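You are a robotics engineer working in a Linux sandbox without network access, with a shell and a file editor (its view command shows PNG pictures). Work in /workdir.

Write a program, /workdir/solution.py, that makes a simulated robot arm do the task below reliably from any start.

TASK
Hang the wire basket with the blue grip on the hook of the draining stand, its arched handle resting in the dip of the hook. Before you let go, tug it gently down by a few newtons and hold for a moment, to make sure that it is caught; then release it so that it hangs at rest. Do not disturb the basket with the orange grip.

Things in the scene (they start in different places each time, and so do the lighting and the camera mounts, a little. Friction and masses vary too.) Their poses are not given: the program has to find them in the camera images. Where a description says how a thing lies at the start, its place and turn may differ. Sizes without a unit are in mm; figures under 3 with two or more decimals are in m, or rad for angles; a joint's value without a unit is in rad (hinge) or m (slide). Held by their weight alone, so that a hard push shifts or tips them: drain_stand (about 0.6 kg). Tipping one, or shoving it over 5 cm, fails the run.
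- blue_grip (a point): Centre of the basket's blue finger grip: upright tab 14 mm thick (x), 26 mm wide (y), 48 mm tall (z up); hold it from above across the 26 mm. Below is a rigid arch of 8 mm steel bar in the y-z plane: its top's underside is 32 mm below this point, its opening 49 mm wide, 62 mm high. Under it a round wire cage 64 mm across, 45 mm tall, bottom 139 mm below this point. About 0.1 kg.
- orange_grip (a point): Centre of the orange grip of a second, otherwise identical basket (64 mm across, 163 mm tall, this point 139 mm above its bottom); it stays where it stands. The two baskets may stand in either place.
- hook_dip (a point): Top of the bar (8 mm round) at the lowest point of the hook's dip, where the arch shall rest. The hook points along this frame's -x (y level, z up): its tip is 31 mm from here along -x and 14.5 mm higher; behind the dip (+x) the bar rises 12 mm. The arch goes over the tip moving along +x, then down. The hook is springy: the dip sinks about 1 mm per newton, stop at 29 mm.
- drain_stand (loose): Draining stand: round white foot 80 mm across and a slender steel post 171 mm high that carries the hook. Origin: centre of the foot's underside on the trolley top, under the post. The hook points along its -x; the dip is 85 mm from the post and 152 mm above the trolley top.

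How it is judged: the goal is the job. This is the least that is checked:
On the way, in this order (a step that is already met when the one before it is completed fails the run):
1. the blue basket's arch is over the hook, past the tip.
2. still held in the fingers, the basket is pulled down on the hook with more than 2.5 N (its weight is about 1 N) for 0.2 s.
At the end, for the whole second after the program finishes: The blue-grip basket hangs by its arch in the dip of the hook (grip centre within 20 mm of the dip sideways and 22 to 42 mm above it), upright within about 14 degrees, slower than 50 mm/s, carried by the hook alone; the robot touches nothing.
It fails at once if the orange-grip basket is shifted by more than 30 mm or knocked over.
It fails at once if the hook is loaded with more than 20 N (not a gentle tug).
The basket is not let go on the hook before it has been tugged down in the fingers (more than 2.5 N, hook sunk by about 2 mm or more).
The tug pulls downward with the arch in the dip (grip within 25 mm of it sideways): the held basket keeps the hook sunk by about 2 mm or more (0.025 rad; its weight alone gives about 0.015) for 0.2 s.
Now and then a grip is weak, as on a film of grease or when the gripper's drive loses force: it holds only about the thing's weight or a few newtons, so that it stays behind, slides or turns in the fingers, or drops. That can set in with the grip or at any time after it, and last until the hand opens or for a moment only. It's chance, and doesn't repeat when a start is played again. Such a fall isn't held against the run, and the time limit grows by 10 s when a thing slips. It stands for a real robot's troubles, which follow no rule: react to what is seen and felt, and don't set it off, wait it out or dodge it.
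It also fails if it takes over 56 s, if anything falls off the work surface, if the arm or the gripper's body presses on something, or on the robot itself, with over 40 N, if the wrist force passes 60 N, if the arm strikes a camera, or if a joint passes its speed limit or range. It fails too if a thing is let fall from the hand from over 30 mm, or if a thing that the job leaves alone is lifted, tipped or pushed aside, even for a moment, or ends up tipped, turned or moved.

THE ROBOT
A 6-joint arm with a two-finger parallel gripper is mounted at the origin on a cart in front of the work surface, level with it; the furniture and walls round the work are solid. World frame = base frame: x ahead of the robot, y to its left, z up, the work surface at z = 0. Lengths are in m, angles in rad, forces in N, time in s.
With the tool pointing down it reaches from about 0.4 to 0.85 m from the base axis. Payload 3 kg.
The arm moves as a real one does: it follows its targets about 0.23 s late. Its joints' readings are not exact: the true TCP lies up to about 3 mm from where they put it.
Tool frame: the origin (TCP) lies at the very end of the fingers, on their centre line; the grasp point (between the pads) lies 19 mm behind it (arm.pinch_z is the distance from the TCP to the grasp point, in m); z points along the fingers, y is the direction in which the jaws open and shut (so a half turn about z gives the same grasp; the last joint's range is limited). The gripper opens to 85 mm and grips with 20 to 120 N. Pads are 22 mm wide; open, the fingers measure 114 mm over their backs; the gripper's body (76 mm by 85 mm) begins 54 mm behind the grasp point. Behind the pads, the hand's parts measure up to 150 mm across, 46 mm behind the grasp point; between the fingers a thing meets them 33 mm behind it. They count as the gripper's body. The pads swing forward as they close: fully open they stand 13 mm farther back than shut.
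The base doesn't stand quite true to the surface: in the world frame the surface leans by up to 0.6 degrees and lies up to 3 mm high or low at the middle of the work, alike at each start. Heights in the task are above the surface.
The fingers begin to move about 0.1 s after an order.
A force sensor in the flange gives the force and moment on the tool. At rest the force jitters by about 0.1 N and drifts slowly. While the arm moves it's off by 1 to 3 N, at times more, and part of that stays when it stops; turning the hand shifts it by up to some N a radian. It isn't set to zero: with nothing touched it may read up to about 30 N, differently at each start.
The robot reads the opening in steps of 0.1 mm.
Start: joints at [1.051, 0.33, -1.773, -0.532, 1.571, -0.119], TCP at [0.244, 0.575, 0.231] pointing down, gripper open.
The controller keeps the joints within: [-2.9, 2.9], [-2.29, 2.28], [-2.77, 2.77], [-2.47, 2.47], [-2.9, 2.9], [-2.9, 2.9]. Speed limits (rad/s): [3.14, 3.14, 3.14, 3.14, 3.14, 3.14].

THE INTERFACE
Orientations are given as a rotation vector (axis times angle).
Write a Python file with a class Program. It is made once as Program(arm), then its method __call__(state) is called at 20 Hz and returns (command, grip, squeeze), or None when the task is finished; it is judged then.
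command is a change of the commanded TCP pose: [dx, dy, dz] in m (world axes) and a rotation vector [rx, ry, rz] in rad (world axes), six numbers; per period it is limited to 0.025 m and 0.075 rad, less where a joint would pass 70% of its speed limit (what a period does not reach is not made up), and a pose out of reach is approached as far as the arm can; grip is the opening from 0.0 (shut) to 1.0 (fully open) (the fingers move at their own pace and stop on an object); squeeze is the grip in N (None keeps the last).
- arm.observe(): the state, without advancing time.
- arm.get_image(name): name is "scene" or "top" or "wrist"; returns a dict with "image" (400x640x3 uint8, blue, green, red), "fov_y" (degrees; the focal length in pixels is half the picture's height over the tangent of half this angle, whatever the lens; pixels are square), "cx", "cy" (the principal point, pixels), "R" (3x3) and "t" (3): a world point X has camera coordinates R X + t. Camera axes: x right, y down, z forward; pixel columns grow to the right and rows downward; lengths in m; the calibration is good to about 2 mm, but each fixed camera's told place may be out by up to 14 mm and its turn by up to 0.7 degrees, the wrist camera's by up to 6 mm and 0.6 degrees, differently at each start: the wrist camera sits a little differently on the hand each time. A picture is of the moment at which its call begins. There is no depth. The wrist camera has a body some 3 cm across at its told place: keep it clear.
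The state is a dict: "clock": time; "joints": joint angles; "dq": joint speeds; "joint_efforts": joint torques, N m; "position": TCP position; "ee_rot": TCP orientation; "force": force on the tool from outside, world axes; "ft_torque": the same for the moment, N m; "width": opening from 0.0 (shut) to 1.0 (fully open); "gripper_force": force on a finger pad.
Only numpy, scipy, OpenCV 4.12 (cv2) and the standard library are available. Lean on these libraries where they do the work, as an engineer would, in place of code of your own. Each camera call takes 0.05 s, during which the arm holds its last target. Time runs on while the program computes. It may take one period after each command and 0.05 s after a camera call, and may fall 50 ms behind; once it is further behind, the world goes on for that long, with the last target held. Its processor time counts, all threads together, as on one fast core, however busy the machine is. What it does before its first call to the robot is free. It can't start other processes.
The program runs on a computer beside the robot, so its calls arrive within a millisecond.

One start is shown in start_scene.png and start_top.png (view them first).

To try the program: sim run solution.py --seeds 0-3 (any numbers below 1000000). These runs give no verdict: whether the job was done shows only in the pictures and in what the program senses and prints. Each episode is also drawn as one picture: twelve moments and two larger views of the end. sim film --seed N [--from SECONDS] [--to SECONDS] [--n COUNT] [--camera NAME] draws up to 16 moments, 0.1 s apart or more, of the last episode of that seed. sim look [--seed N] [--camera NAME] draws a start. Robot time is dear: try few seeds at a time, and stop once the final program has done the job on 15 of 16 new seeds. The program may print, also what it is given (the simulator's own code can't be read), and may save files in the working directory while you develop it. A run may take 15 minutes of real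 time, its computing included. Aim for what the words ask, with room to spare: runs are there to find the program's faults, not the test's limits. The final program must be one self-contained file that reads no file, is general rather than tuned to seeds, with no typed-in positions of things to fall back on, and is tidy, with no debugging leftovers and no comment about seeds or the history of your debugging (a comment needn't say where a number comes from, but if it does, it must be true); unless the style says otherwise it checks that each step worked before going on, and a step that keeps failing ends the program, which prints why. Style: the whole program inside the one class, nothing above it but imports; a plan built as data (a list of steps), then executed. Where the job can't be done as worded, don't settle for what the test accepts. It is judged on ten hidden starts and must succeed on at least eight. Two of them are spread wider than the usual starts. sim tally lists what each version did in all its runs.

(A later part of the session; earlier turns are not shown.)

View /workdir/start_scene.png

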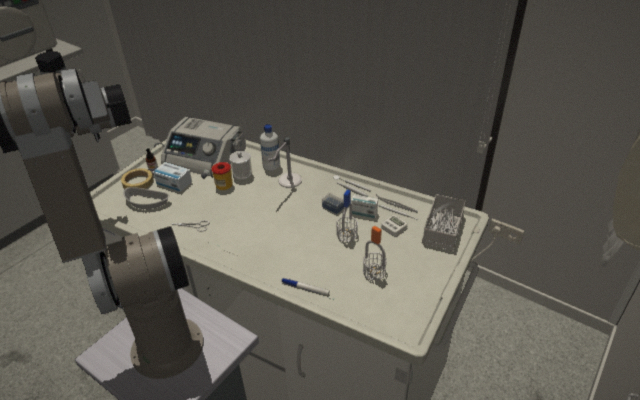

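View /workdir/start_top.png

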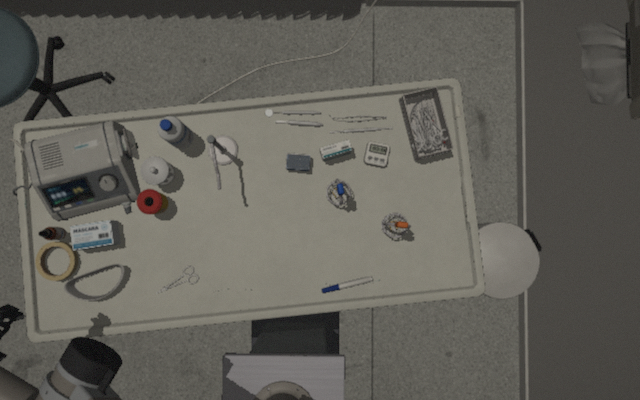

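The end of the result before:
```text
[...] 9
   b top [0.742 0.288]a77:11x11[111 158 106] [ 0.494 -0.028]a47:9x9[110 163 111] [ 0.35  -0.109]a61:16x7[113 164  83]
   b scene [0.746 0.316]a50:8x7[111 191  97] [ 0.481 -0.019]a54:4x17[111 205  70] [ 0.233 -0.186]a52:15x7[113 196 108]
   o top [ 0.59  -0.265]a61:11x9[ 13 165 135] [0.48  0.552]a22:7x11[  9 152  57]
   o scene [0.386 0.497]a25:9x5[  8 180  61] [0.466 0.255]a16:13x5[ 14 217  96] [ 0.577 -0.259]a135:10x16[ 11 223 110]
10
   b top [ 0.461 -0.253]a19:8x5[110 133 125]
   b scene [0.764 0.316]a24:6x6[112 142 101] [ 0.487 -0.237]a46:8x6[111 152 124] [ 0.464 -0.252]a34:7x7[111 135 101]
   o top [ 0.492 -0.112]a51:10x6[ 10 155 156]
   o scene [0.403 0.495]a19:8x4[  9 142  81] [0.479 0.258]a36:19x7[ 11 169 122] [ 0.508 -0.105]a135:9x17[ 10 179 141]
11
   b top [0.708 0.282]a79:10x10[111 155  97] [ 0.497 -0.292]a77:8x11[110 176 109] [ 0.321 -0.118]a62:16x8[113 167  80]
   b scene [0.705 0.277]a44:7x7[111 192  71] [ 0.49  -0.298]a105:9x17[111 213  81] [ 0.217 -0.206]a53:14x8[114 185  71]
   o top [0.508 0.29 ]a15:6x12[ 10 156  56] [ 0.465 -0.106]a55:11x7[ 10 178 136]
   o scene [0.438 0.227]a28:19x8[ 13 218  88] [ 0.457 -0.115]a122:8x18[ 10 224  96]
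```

```bash
cd /workdir; cat > c2.py <<'E'
import numpy as np,cv2,pickle,glob,time
from scipy import ndimage as ni
np.set_printoptions(precision=3,suppress=True)
def proj(c,X):
    f=200/np.tan(np.radians(c['fov_y'])/2)
    Y=X@c['R'].T+c['t'];return Y[...,:2]/Y[...,2:]*f+[c['cx'],c['cy']]
def samp(im,uv):
    return ni.map_coordinates(im,[uv[...,1],uv[...,0]],order=1,mode='constant')
def thin(c,k):
    g=np.log(cv2.GaussianBlur(cv2.cvtColor(c['image'],cv2.COLOR_BGR2GRAY).astype('f4'),(0,0),.7)+10)
    return g
def ridge(c,g,P,side,cap):
    m=samp(g,proj(c,P));a=samp(g,proj(c,P+side));b=samp(g,proj(c,P-side))
    return np.clip((np.minimum(a,b)-m)/cap,0,1).mean(-1)
out=[]
for i,f in enumerate(sorted(glob.glob('d/start*'))):
    d=pickle.load(open(f,'rb'));t0=time.time()
    xs=np.arange(.35,.9,.004);ys=np.arange(-.5,.5,.004)
    G=np.stack(np.meshgrid(xs,ys,[0],indexing='ij'),-1)[:,:,0]
    c=d['scene'];P=G[:,:,None]+np.linspace(.02,.16,12)[:,None]*[0,0,1]
    S=ridge(c,thin(c,0),P,c['R'][0]*.013,.35)
    Sm=ni.maximum_filter(S,15)
    idx=np.argwhere(Sm>.6*S.max());g=G[idx[:,0],idx[:,1]]
    c=d['top'];gt=thin(c,0);best=[]
    for yaw in np.radians(np.arange(-60,61,4)):
        u=np.array([np.cos(yaw),np.sin(yaw),0]);v=np.array([-u[1],u[0],0])
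        P=g[:,None]-np.linspace(.02,.112,10)[:,None]*u+[0,0,.158]
        s=ridge(c,gt,P,v*.009,.12)+Sm[idx[:,0],idx[:,1]]
        j=s.argmax();best.append((s[j],*g[j,:2],np.degrees(yaw)))
    best.sort(reverse=True)
    k=np.unravel_index(S.argmax(),S.shape)
    print(i,G[k][:2],S.max().round(2),np.array(best[0]),len(idx),time.time()-t0)
    im=d['top']['image'].copy();b=best[0];yaw=np.radians(b[3])
    for s in (0,.116):
        cv2.circle(im,tuple(proj(c,np.array([b[1]-s*np.cos(yaw),b[2]-s*np.sin(yaw),.16])).round().astype(int)),2,(0,0,255),-1)
    out.append(np.hstack([im[100:300,150:450],cv2.cvtColor(cv2.resize((S[::-1,::-1]*255).astype('u1'),(250,200)),8)]))
cv2.imwrite('m.png',np.vstack([np.hstack(out[i:i+3]) for i in range(0,12,3)]))
E
python3 c2.py
```

View /workdir/m.png

```text
0 [ 0.89  -0.416] 1.0 [ 1.821  0.642  0.2   -4.   ] 2296 0.6158702373504639
1 [ 0.882 -0.428] 1.0 [ 1.87   0.662  0.052 12.   ] 2113 0.5413784980773926
2 [0.562 0.08 ] 1.0 [2.    0.582 0.064 0.   ] 1705 0.5744504928588867
3 [0.574 0.076] 1.0 [2.    0.582 0.064 0.   ] 1798 0.5051231384277344
4 [ 0.874 -0.412] 1.0 [ 1.911  0.674  0.076 -4.   ] 1596 0.5681931972503662
5 [0.578 0.168] 1.0 [ 1.977  0.586  0.172 -4.   ] 1919 0.6518979072570801
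6 [0.622 0.144] 1.0 [  1.995   0.606   0.124 -16.   ] 2527 0.816666841506958
7 [0.642 0.104] 0.99 [ 1.961  0.842 -0.396  8.   ] 2464 0.5307188034057617
8 [0.602 0.088] 1.0 [ 1.917  0.582  0.056 -8.   ] 1534 0.4434225559234619
9 [ 0.482 -0.016] 1.0 [ 1.917  0.846 -0.392  8.   ] 2353 0.6381518840789795
10 [0.67 0.14] 0.97 [1.97  0.646 0.136 4.   ] 1691 0.4420485496520996
11 [ 0.862 -0.42 ] 1.0 [ 1.945  0.618  0.088 44.   ] 2680 0.6781215667724609
```

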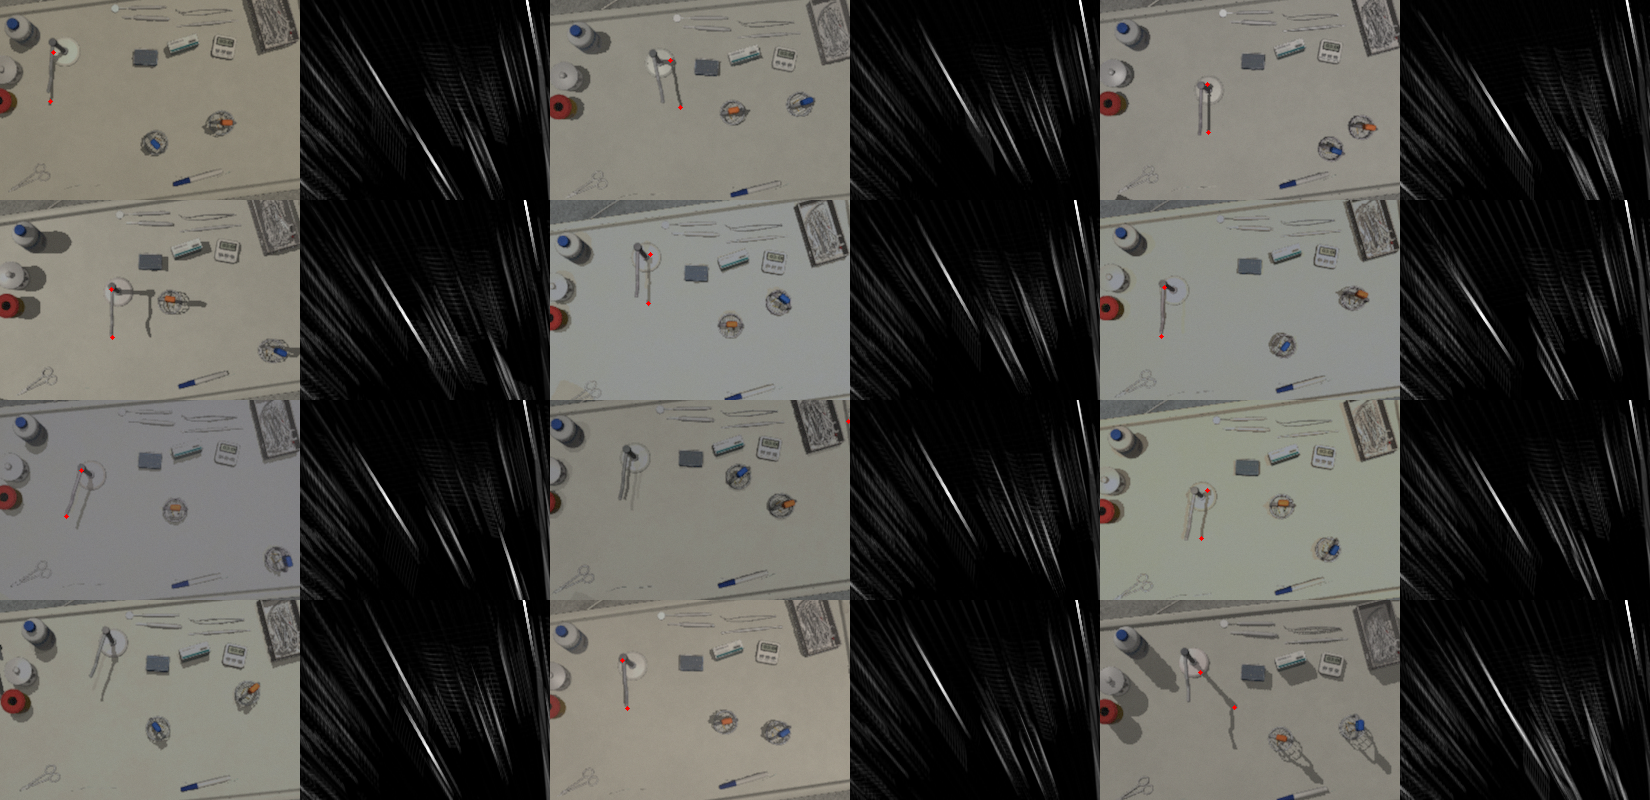

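```bash
cd /workdir; cat > c2.py <<'E'
import numpy as np,cv2,pickle,glob,time
from scipy import ndimage as ni
np.set_printoptions(precision=3,suppress=True)
def proj(c,X):
    f=200/np.tan(np.radians(c['fov_y'])/2)
    Y=X@c['R'].T+c['t'];return Y[...,:2]/Y[...,2:]*f+[c['cx'],c['cy']]
def samp(im,uv):
    uv=uv.astype('f4');sh=uv.shape[:-1]
    return ni.map_coordinates(im,[uv[...,1],uv[...,0]],order=1,mode='constant')
def thin(c,k):
    return np.log(cv2.GaussianBlur(cv2.cvtColor(c['image'],cv2.COLOR_BGR2GRAY).astype('f4'),(0,0),.7)+10)
def ridge(c,g,P,side,cap):
    m=samp(g,proj(c,P));a=samp(g,proj(c,P+side));b=samp(g,proj(c,P-side))
    return np.clip((np.minimum(a,b)-m)/cap,0,1).mean(-1)
def ring(c,G,z=.005):
    # rectified
    uv=proj(c,G+[0,0,z]).astype('f4')
    im=np.log(cv2.remap(cv2.GaussianBlur(c['image'].astype('f4'),(0,0),.6),uv,None,cv2.INTER_LINEAR)+10)
    gx=cv2.Sobel(im,-1,0,1)/8;gy=cv2.Sobel(im,-1,1,0)/8
    a=(gx*gx-gy*gy).sum(-1);b=(2*gx*gy).sum(-1);m=np.hypot(a,b)+.02**2
    i,j=np.mgrid[-24:25,-24:25];r=np.hypot(i,j)*.002;th=np.arctan2(i*0+j,i)
    k=np.exp(-((r-.040)/.0025)**2);k/=k.sum()
    return cv2.filter2D(a/m,-1,k*np.cos(2*th))+cv2.filter2D(b/m,-1,k*np.sin(2*th))
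out=[]
for i,f in enumerate(sorted(glob.glob('d/start*'))):
    d=pickle.load(open(f,'rb'));t0=time.time()
    xs=np.arange(.35,.9,.002);ys=np.arange(-.5,.5,.002)
    G=np.stack(np.meshgrid(xs,ys,[0],indexing='ij'),-1)[:,:,0]
    Rt=ring(d['top'],G);Rs=ring(d['scene'],G)
    pk=np.argwhere((Rt==ni.maximum_filter(Rt,11))&(Rt>.15));res=[]
    for p in pk:
        sl=tuple(slice(max(q-18,0),q+19) for q in p)
        g=G[sl];c=d['scene']
        S=ridge(c,thin(c,0),g[:,:,None]+np.linspace(.02,.16,12)[:,None]*[0,0,1],c['R'][0]*.013,.35)
        k=np.unravel_index((S+Rs[sl]).argmax(),S.shape)
        c=d['top'];yaw=np.radians(np.arange(-90,90,2))
        u=np.stack([np.cos(yaw),np.sin(yaw),0*yaw],-1)[:,None];v=np.cross([0,0,1],u)
        h=ridge(c,thin(c,0),G[tuple(p)]-np.linspace(.02,.112,10)[:,None]*u+[0,0,.158],v*.009,.12)
        res.append((Rt[tuple(p)]+S[k]+Rs[sl][k]+.5*h.max(),Rt[tuple(p)],S[k],Rs[sl][k],h.max(),*G[tuple(p)][:2],*g[k][:2],yaw[h.argmax()]))
    res.sort(reverse=True);print(i,len(pk),time.time()-t0);print(np.array(res[:2]))
E
python3 c2.py
```

```text
0 145 2.1277108192443848
[[ 2.272  0.505  0.826  0.524  0.836  0.662  0.202  0.686  0.19  -0.035]
 [ 2.031  0.548  0.954  0.443  0.172  0.42  -0.03   0.44  -0.046 -1.152]]
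1 142 1.892841100692749
[[ 2.189  0.468  0.919  0.417  0.771  0.682  0.092  0.676  0.094  0.175]
 [ 1.917  0.215  0.917  0.306  0.96   0.832 -0.404  0.868 -0.428  0.07 ]]
2 139 2.1571714878082275
[[ 2.232  0.375  1.     0.365  0.985  0.582  0.082  0.57   0.084  0.   ]
 [ 1.986  0.252  0.833  0.401  1.     0.83  -0.416  0.856 -0.422  0.07 ]]
3 147 2.2922041416168213
[[ 2.303  0.472  0.979  0.352  1.     0.588  0.058  0.58   0.076 -0.105]
 [ 2.005  0.202  0.917  0.393  0.987  0.84  -0.404  0.872 -0.406 -1.292]]
4 151 2.365102529525757
[[ 2.154  0.471  0.867  0.383  0.864  0.696  0.106  0.684  0.102 -0.035]
 [ 1.904  0.268  0.833  0.353  0.9    0.81  -0.402  0.844 -0.42  -1.361]]
5 145 2.4635677337646484
[[ 2.334  0.475  1.     0.433  0.853  0.6    0.176  0.58   0.168  0.   ]
 [ 2.002  0.175  1.     0.433  0.789  0.566  0.172  0.58   0.168 -0.07 ]]
6 141 2.243727445602417
[[ 2.301  0.469  1.     0.37   0.923  0.616  0.122  0.62   0.142 -0.279]
 [ 2.082  0.693  0.914  0.299  0.353  0.394 -0.39   0.414 -0.358 -0.908]]
7 141 2.355443000793457
[[ 2.172  0.566  0.965  0.391  0.499  0.668  0.118  0.646  0.108 -0.105]
 [ 1.972  0.322  0.821  0.369  0.92   0.834 -0.41   0.84  -0.428 -1.292]]
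8 140 2.1599204540252686
[[ 2.124  0.466  0.952  0.381  0.649  0.586  0.088  0.596  0.08  -0.14 ]
 [ 1.74   0.759  0.095  0.46   0.854  0.552  0.344  0.568  0.338 -1.222]]
9 143 2.1004393100738525
[[ 1.973  0.318  0.917  0.387  0.702  0.842 -0.428  0.876 -0.406 -1.361]
 [ 1.919  0.216  0.917  0.387  0.8    0.844 -0.41   0.876 -0.406 -1.257]]
10 124 1.69578218460083
[[ 2.385  0.481  0.936  0.518  0.9    0.658  0.14   0.678  0.148  0.105]
 [ 1.839  0.308  0.75   0.28   1.     0.824 -0.398  0.86  -0.418  0.07 ]]
11 168 2.5859782695770264
[[ 2.211  0.413  0.833  0.496  0.938  0.662  0.122  0.662  0.118  0.733]
 [ 1.906  0.684  0.157  0.606  0.919  0.532  0.35   0.566  0.386 -1.257]]
```

```bash
cd /workdir; cat > probe2.py <<'E'
import numpy as np, pickle, time, cv2
from scipy.spatial.transform import Rotation as Ro
def down(y): return Ro.from_euler('z',y)*Ro.from_euler('x',np.pi)
class Program:
    def __init__(s,arm):
        s.arm=arm;s.g=s.run();s.grip=1.;s.V=[];s.log=[]
    def __call__(s,st):
        s.st=st;s.log.append(st)
        c=next(s.g,None)
        if c is None:
            pickle.dump((s.V,s.log),open(f'd/w_{s.id}.pkl','wb'));return None
        return c,s.grip,40
    def move(s,p,y,v=.3,settle=10):
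        p=np.array(p);R=down(y);dr=(R*s.R.inv()).as_rotvec();dp=p-s.p
        n=int(max(np.linalg.norm(dp)/v,np.linalg.norm(dr)/.8,.4)*20)+1
        u=np.linspace(0,1,n+1);u=u*u*(3-2*u)
        for k in np.diff(u): yield np.r_[dp*k,dr*k]
        s.p,s.R=p,R
        for k in range(settle): yield np.zeros(6)
        print(s.st['clock'],(s.st['position']-p).round(4),s.st['force'].round(2),s.st['joints'].round(2))
    def snap(s):
        st=s.arm.observe();c=s.arm.get_image('wrist');c['st']=st;s.V.append(c)
    def run(s):
        s.p=s.st['position'].copy();s.R=Ro.from_rotvec(s.st['ee_rot'])
        c=s.arm.get_image('scene')
        s.id=1 if abs(c['t'][0]+.3898)<1e-3 else 0
        S,yw,B=[((.679,.093),.175,(.565,-.274)),((.674,.196),-.035,(.427,-.045))][s.id]
        u=np.array([np.cos(yw),np.sin(yw),0]);v=np.cross([0,0,1],u);D=np.r_[S,.23]-.085*u
        yield from s.move(s.p+[0,0,.03],1.17,settle=0)
        for k in (.08,0,-.08):
            yield from s.move(D+k*v,yw);s.snap()
        for y,z in((-.8,.22),(.7,.22),(0,.22),(0,.18)):
            yield from s.move(np.r_[B,z],y);s.snap()
        s.grip=26/85
        yield from s.move(np.r_[B,.22],0,settle=20);s.snap()
E
sim run probe2.py --seeds 0-1; python3 -c "
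import cv2,numpy as np,pickle
for i in (0,1):
  V,_=pickle.load(open(f'd/w_{i}.pkl','rb'));im=[v['image'] for v in V]
  cv2.imwrite(f'm{i}.png',np.vstack([np.hstack(im[i:i+2]) for i in (0,2,4,6)]))"
```

View /workdir/m0.png

View /workdir/m1.png

```text
seed 0: ran (14.35 s)
  peaks (forces smoothed over 0.04 s; joint_speed as a share of its limit): {'wrist_N': 1.52, 'joint_speed': 0.37}
  printed:
    0.5 [-0.     -0.     -0.0142] [  4.27   7.49 -13.26] [ 1.05  0.31 -1.75 -0.48  1.57 -0.12]
    2.8 [-0.0009  0.0006  0.0003] [  7.82   4.87 -13.32] [ 0.14  0.27 -1.85 -0.56  1.57 -0.03]
    3.8 [ 0.0004  0.0008 -0.    ] [  7.93   4.82 -13.19] [ 0.01  0.27 -1.86 -0.56  1.57 -0.17]
    4.8 [-0.0001  0.0008  0.0009] [  7.68   5.2  -13.34] [-0.12  0.29 -1.83 -0.55  1.57 -0.3 ]
    6.6 [0.0001 0.0009 0.0005] [  7.39   0.05 -12.83] [-0.57  0.35 -1.78 -0.56  1.57  0.23]
    9.05 [ 0.0001 -0.0001  0.0009] [  5.7    6.39 -13.15] [-0.57  0.35 -1.78 -0.56  1.57 -1.27]
    10.5 [ 0.0001 -0.0001  0.0009] [  8.3    4.58 -12.88] [-0.57  0.35 -1.78 -0.56  1.57 -0.57]
    11.5 [0.0002 0.0002 0.001 ] [  7.87   4.04 -13.22] [-0.57  0.42 -1.84 -0.68  1.57 -0.57]
    13.0 [0.0001 0.0003 0.0005] [  8.86   4.06 -13.46] [-0.57  0.35 -1.78 -0.56  1.57 -0.57]
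seed 1: ran (13.85 s)
  peaks (forces smoothed over 0.04 s; joint_speed as a share of its limit): {'wrist_N': 1.45, 'joint_speed': 0.37}
  printed:
    0.5 [-0.     -0.     -0.0142] [ 1.   -7.09 -3.11] [ 1.05  0.31 -1.75 -0.48  1.57 -0.12]
    2.55 [-0.0005  0.0008  0.001 ] [-3.45 -6.98 -3.44] [ 0.33  0.4  -1.67 -0.5   1.57  0.36]
    3.55 [0.0001 0.0009 0.0004] [-1.82 -6.18 -3.79] [ 0.21  0.32 -1.79 -0.54  1.57  0.24]
    4.55 [0.0001 0.0009 0.0006] [-2.72 -7.21 -3.76] [ 0.08  0.27 -1.87 -0.56  1.57  0.11]
    6.1 [0.001  0.0003 0.0012] [-4.01 -4.87 -3.14] [-0.28 -0.18 -2.37 -0.63  1.57  0.52]
    8.55 [-0.0003 -0.0001  0.0003] [-0.36 -7.71 -2.78] [-0.28 -0.18 -2.38 -0.63  1.57 -0.98]
    10.0 [-0.0003  0.0002  0.0003] [-3.   -7.67 -3.77] [-0.28 -0.18 -2.38 -0.63  1.57 -0.28]
    11.0 [0.0001 0.0001 0.0013] [-2.31 -7.67 -3.18] [-0.28 -0.07 -2.46 -0.82  1.57 -0.28]
    12.5 [0.     0.0001 0.0005] [-2.75 -7.64 -3.32] [-0.28 -0.18 -2.38 -0.63  1.57 -0.28]
seed 0 drawn, picture: /workdir/pics/film_14_0.png
seed 1 drawn, picture: /workdir/pics/film_14_1.png
2 run
```

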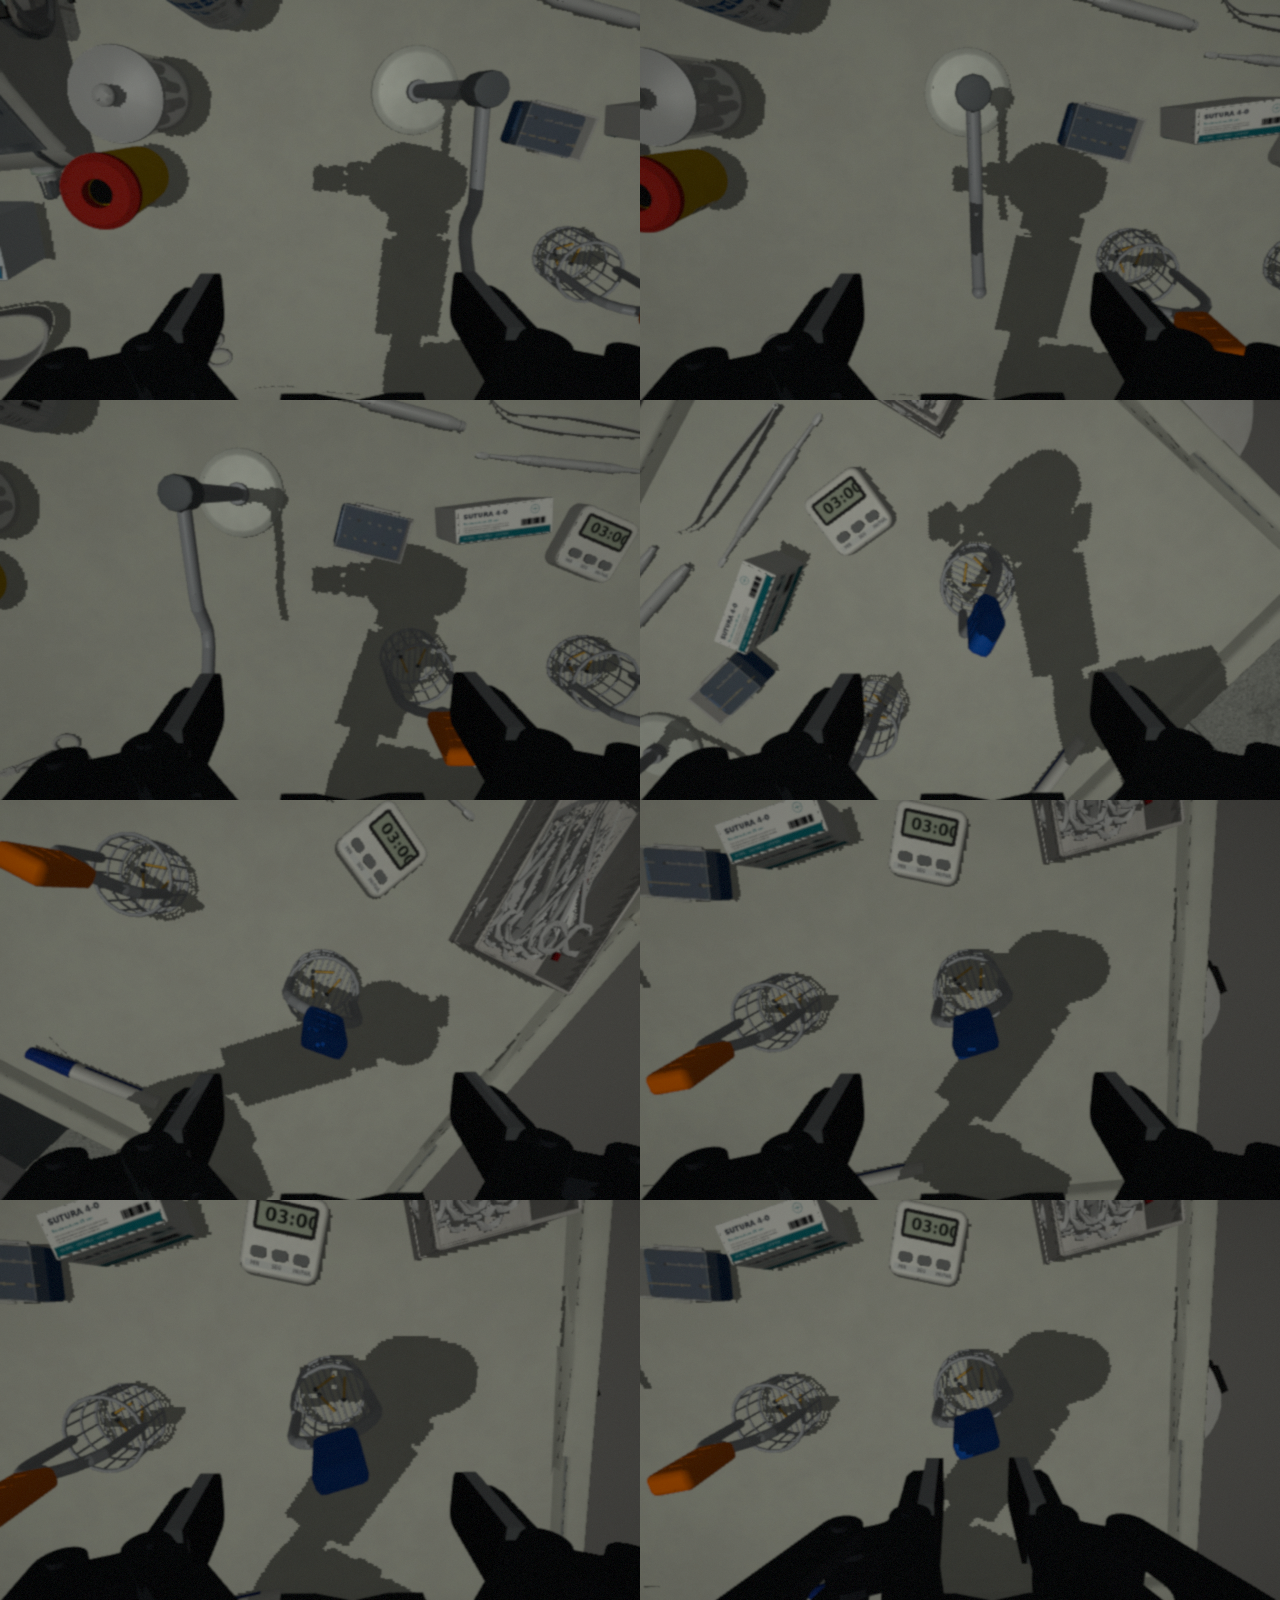

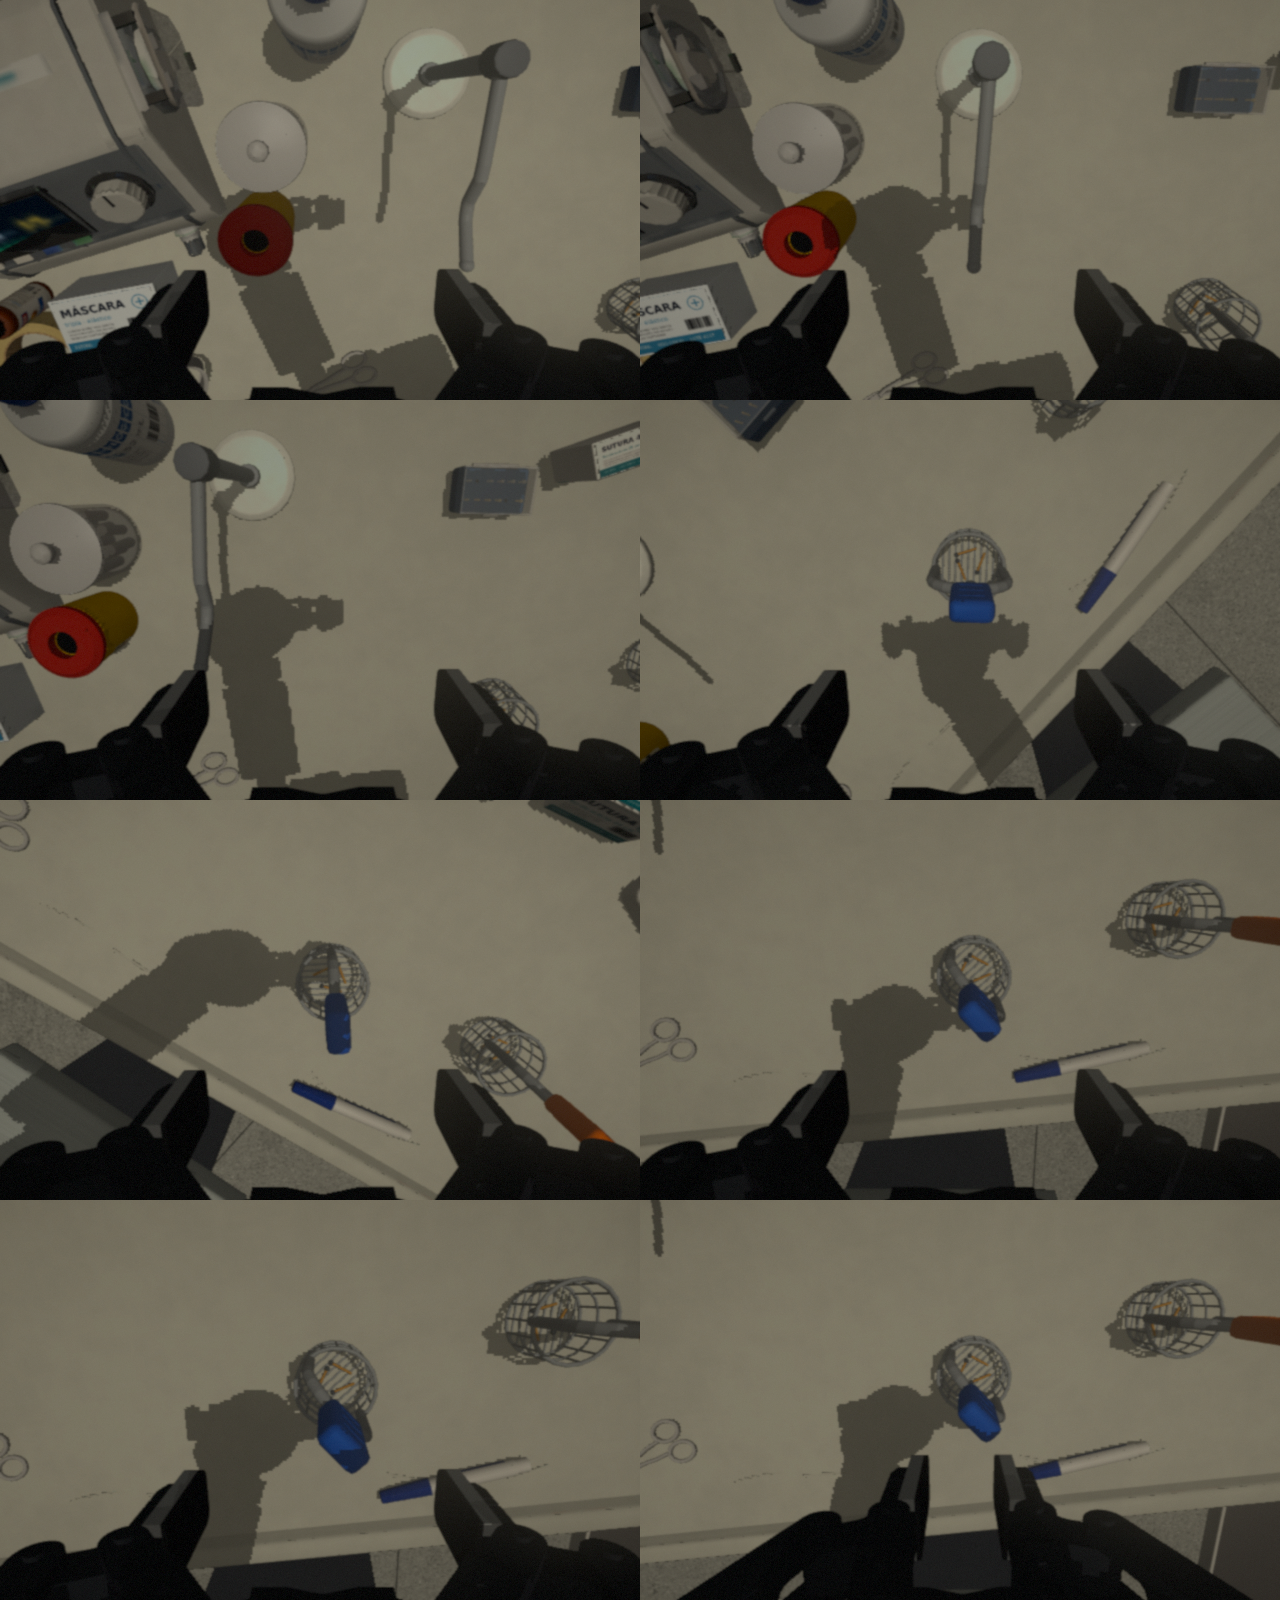

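```bash
cd /workdir; cat > c3.py <<'E'
import cv2,numpy as np,pickle,glob
o=[]
for i in (0,1):
  V,_=pickle.load(open(f'd/w_{i}.pkl','rb'))
  m=np.max([v['image'] for v in V[:3]],0)
  o.append(cv2.resize(cv2.convertScaleAbs(m[250:340,170:500],alpha=3),None,fx=5,fy=5,interpolation=0))
  print(m[285,190:230,1]);print(m[262:285,216-14*i,1])
V0=pickle.load(open('d/w_0.pkl','rb'))[0]
o.append(cv2.resize(cv2.convertScaleAbs(np.hstack([V[0]['image'][20:280,370:540],V0[2]['image'][30:290,140:300]]),alpha=1.8),None,fx=5,fy=5,interpolation=2)[::1])
cv2.imwrite('m.png',np.vstack(o))
E
python3 c3.py
```

View /workdir/m.png

```text
[105  96  77  53  44  44  41  42  41  41  40  41  40  41  40  39  35  24
  12   5   8  10   8   7  11   4  10   6   9   7  10  31  70 102 108 110
 111 111 110 110]
[107 108 108 109 108 108 108 108 109 109  97  65  27   9   6   6   8   7
   7   4   8   6   6]
[  4   5   5   7   4   6   9   3   7   6   7   9  13   5   4   9  39  83
 114 124 122 123 125 124 123 123 122 126 123 122 124 122 123 123 124 124
 124 124 124 124]
[124 124 126 126 124 126 125 108  58  13   6   5  11   6   9   8   9  11
   5   4   6   6  11]
```

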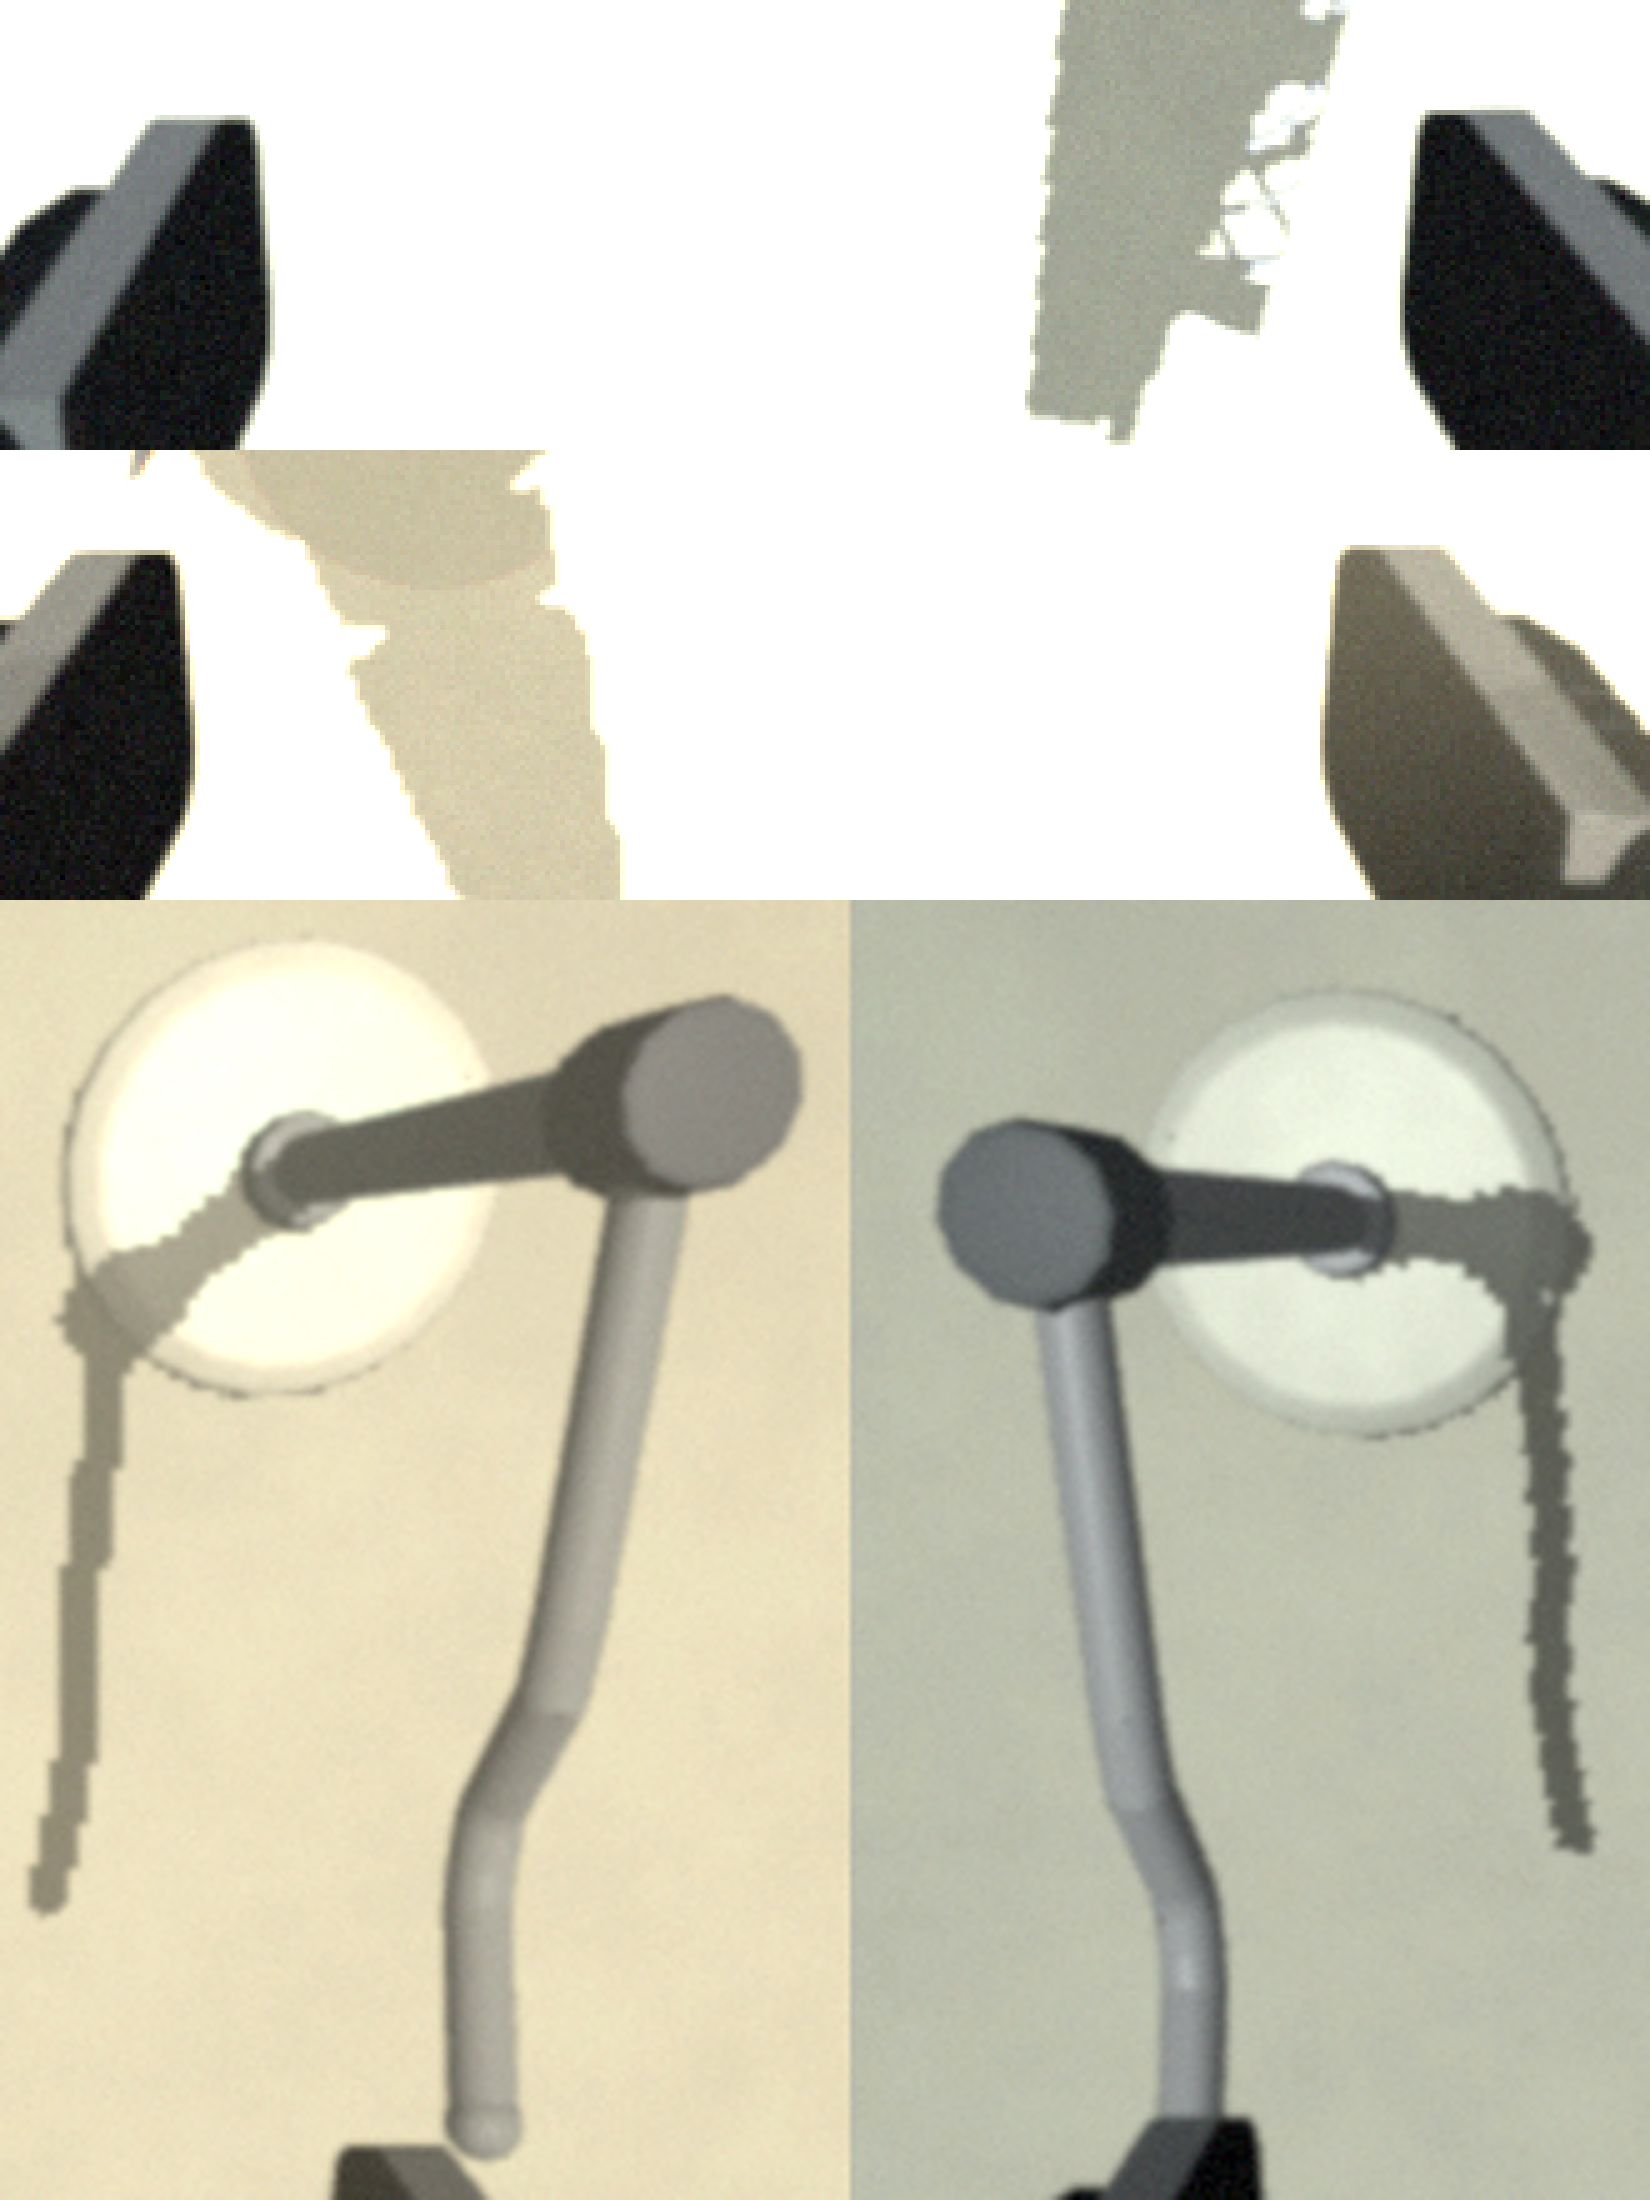

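```bash
cd /workdir; cat > c4.py <<'E'
import cv2,numpy as np,pickle,glob
from scipy.spatial.transform import Rotation as Ro
from scipy.optimize import least_squares
from scipy import ndimage as ni
np.set_printoptions(precision=4,suppress=True,linewidth=150)
def tips(g):
    m=cv2.morphologyEx((g<22).astype('u1'),cv2.MORPH_OPEN,np.ones((3,3)));m[:240]=0
    k,l,s,_=cv2.connectedComponentsWithStats(m);r=[]
    for sg,sl in((1,slice(170,260)),(-1,slice(400,490))):
        y,x=np.nonzero(np.isin(l,np.nonzero(s[:,4]>1000)[0][1:])[:,sl]);x=x+sl.start
        t=y.min();r+=[sg*(sg*x[y<t+8]).max(),t]
    return r
T=[tips(cv2.cvtColor(pickle.load(open(f,'rb'))['wrist']['image'],6)) for f in sorted(glob.glob('d/start*'))]
print(np.array(T),np.median(T,0))
A=np.linspace(0,2*np.pi,32,endpoint=False);N=np.c_[np.cos(A),np.sin(A)]
def proj(c,X,m):
    st=c['st'];Rt=Ro.from_rotvec(st['ee_rot']).as_matrix()
    o=-c['R'].T@c['t']+Rt@m[:3];R=Ro.from_rotvec(m[3:6]).as_matrix()@c['R']
    Y=(X-o)@R.T;f=200/np.tan(np.radians(c['fov_y'])/2);q=Y[:,:2]/Y[:,2:]
    q=q*(1+m[6]*(q**2).sum(1,keepdims=True))
    return q*f+[c['cx'],c['cy']],f/Y[:,2]
def blob(c,X):
    b=c['image'].astype('f4');h=cv2.cvtColor(c['image'],cv2.COLOR_BGR2HSV)
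    m=cv2.inRange(h,(100,110,20),(125,255,255));m=cv2.morphologyEx(m,cv2.MORPH_OPEN,np.ones((3,3)))
    k,l,s,ce=cv2.connectedComponentsWithStats(m);u=proj(c,X[None],np.zeros(7))[0][0]
    j=1+np.argmin(np.linalg.norm(ce[1:]-u,axis=1)+1e3*(s[1:,4]<300))
    y,x=np.nonzero(l==j);return (np.c_[x,y]@N.T).max(0)+.3
C=np.array([[i,j,k] for i in(-1,1) for j in(-1,1) for k in(-1,1)])
for i,B,yw in((0,(.565,-.274,.139),.4),(1,(.427,-.045,.139),-.8)):
    V=pickle.load(open(f'd/w_{i}.pkl','rb'))[0][3:];S=[blob(c,np.array(B)) for c in V]
    def res(p):
        r=p[11];X=Ro.from_euler('z',p[3]).apply(C*(np.array([.007,.013,.024])-r+p[12]))+p[:3];o=[]
        for c,s in zip(V,S):
            u,k=proj(c,X,p[4:11]*[1,1,1,1,1,1,0]);o.append((u@N.T+r*k[:,None]).max(0)-s)
        return np.r_[np.concatenate(o),p[4:7]/.004,p[7:10]/.006,p[10]]
    r=least_squares(res,np.r_[B,yw,np.zeros(7),.003,0],x_scale=.01,loss='soft_l1');print(r.x,r.fun.std())
    c=V[0];st=c['st'];Rt=Ro.from_rotvec(st['ee_rot']).as_matrix()
    print(proj(c,np.array([[.011,-.0425,-.013],[.011,.0425,-.013]])@Rt.T+st['position'],r.x[4:11])[0],tips(np.median([cv2.cvtColor(c['image'],6) for c in V[:4]],0)))
E
python3 c4.py
```

```text
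[[204 271 466 350]
 [220 275 454 273]
 [214 266 451 265]
 [219 273 449 275]
 [218 256 465 285]
 [220 250 451 250]
 [218 270 457 268]
 [210 266 445 265]
 [209 268 444 270]
 [219 282 485 329]
 [208 269 435 268]
 [222 273 450 274]] [218.  269.5 451.  271.5]
[ 0.5564 -0.2771  0.1443  0.3256  0.0024 -0.0016  0.     -0.0058 -0.0042 -0.0013  0.      0.0039 -0.0004] 0.42343230330797854
[[221.1654 264.1863]
 [449.9721 263.7381]] [np.int64(220), np.int64(275), np.int64(454), np.int64(273)]
[ 0.4303 -0.0564  0.1359 -0.8133  0.0014  0.0074 -0.0001 -0.0189  0.0105  0.0022  0.      0.0048 -0.0003] 3.294765572104424
[[202.4349 266.2679]
 [431.9956 267.1711]] [np.int64(205), np.int64(271), np.int64(441), np.int64(314)]
```

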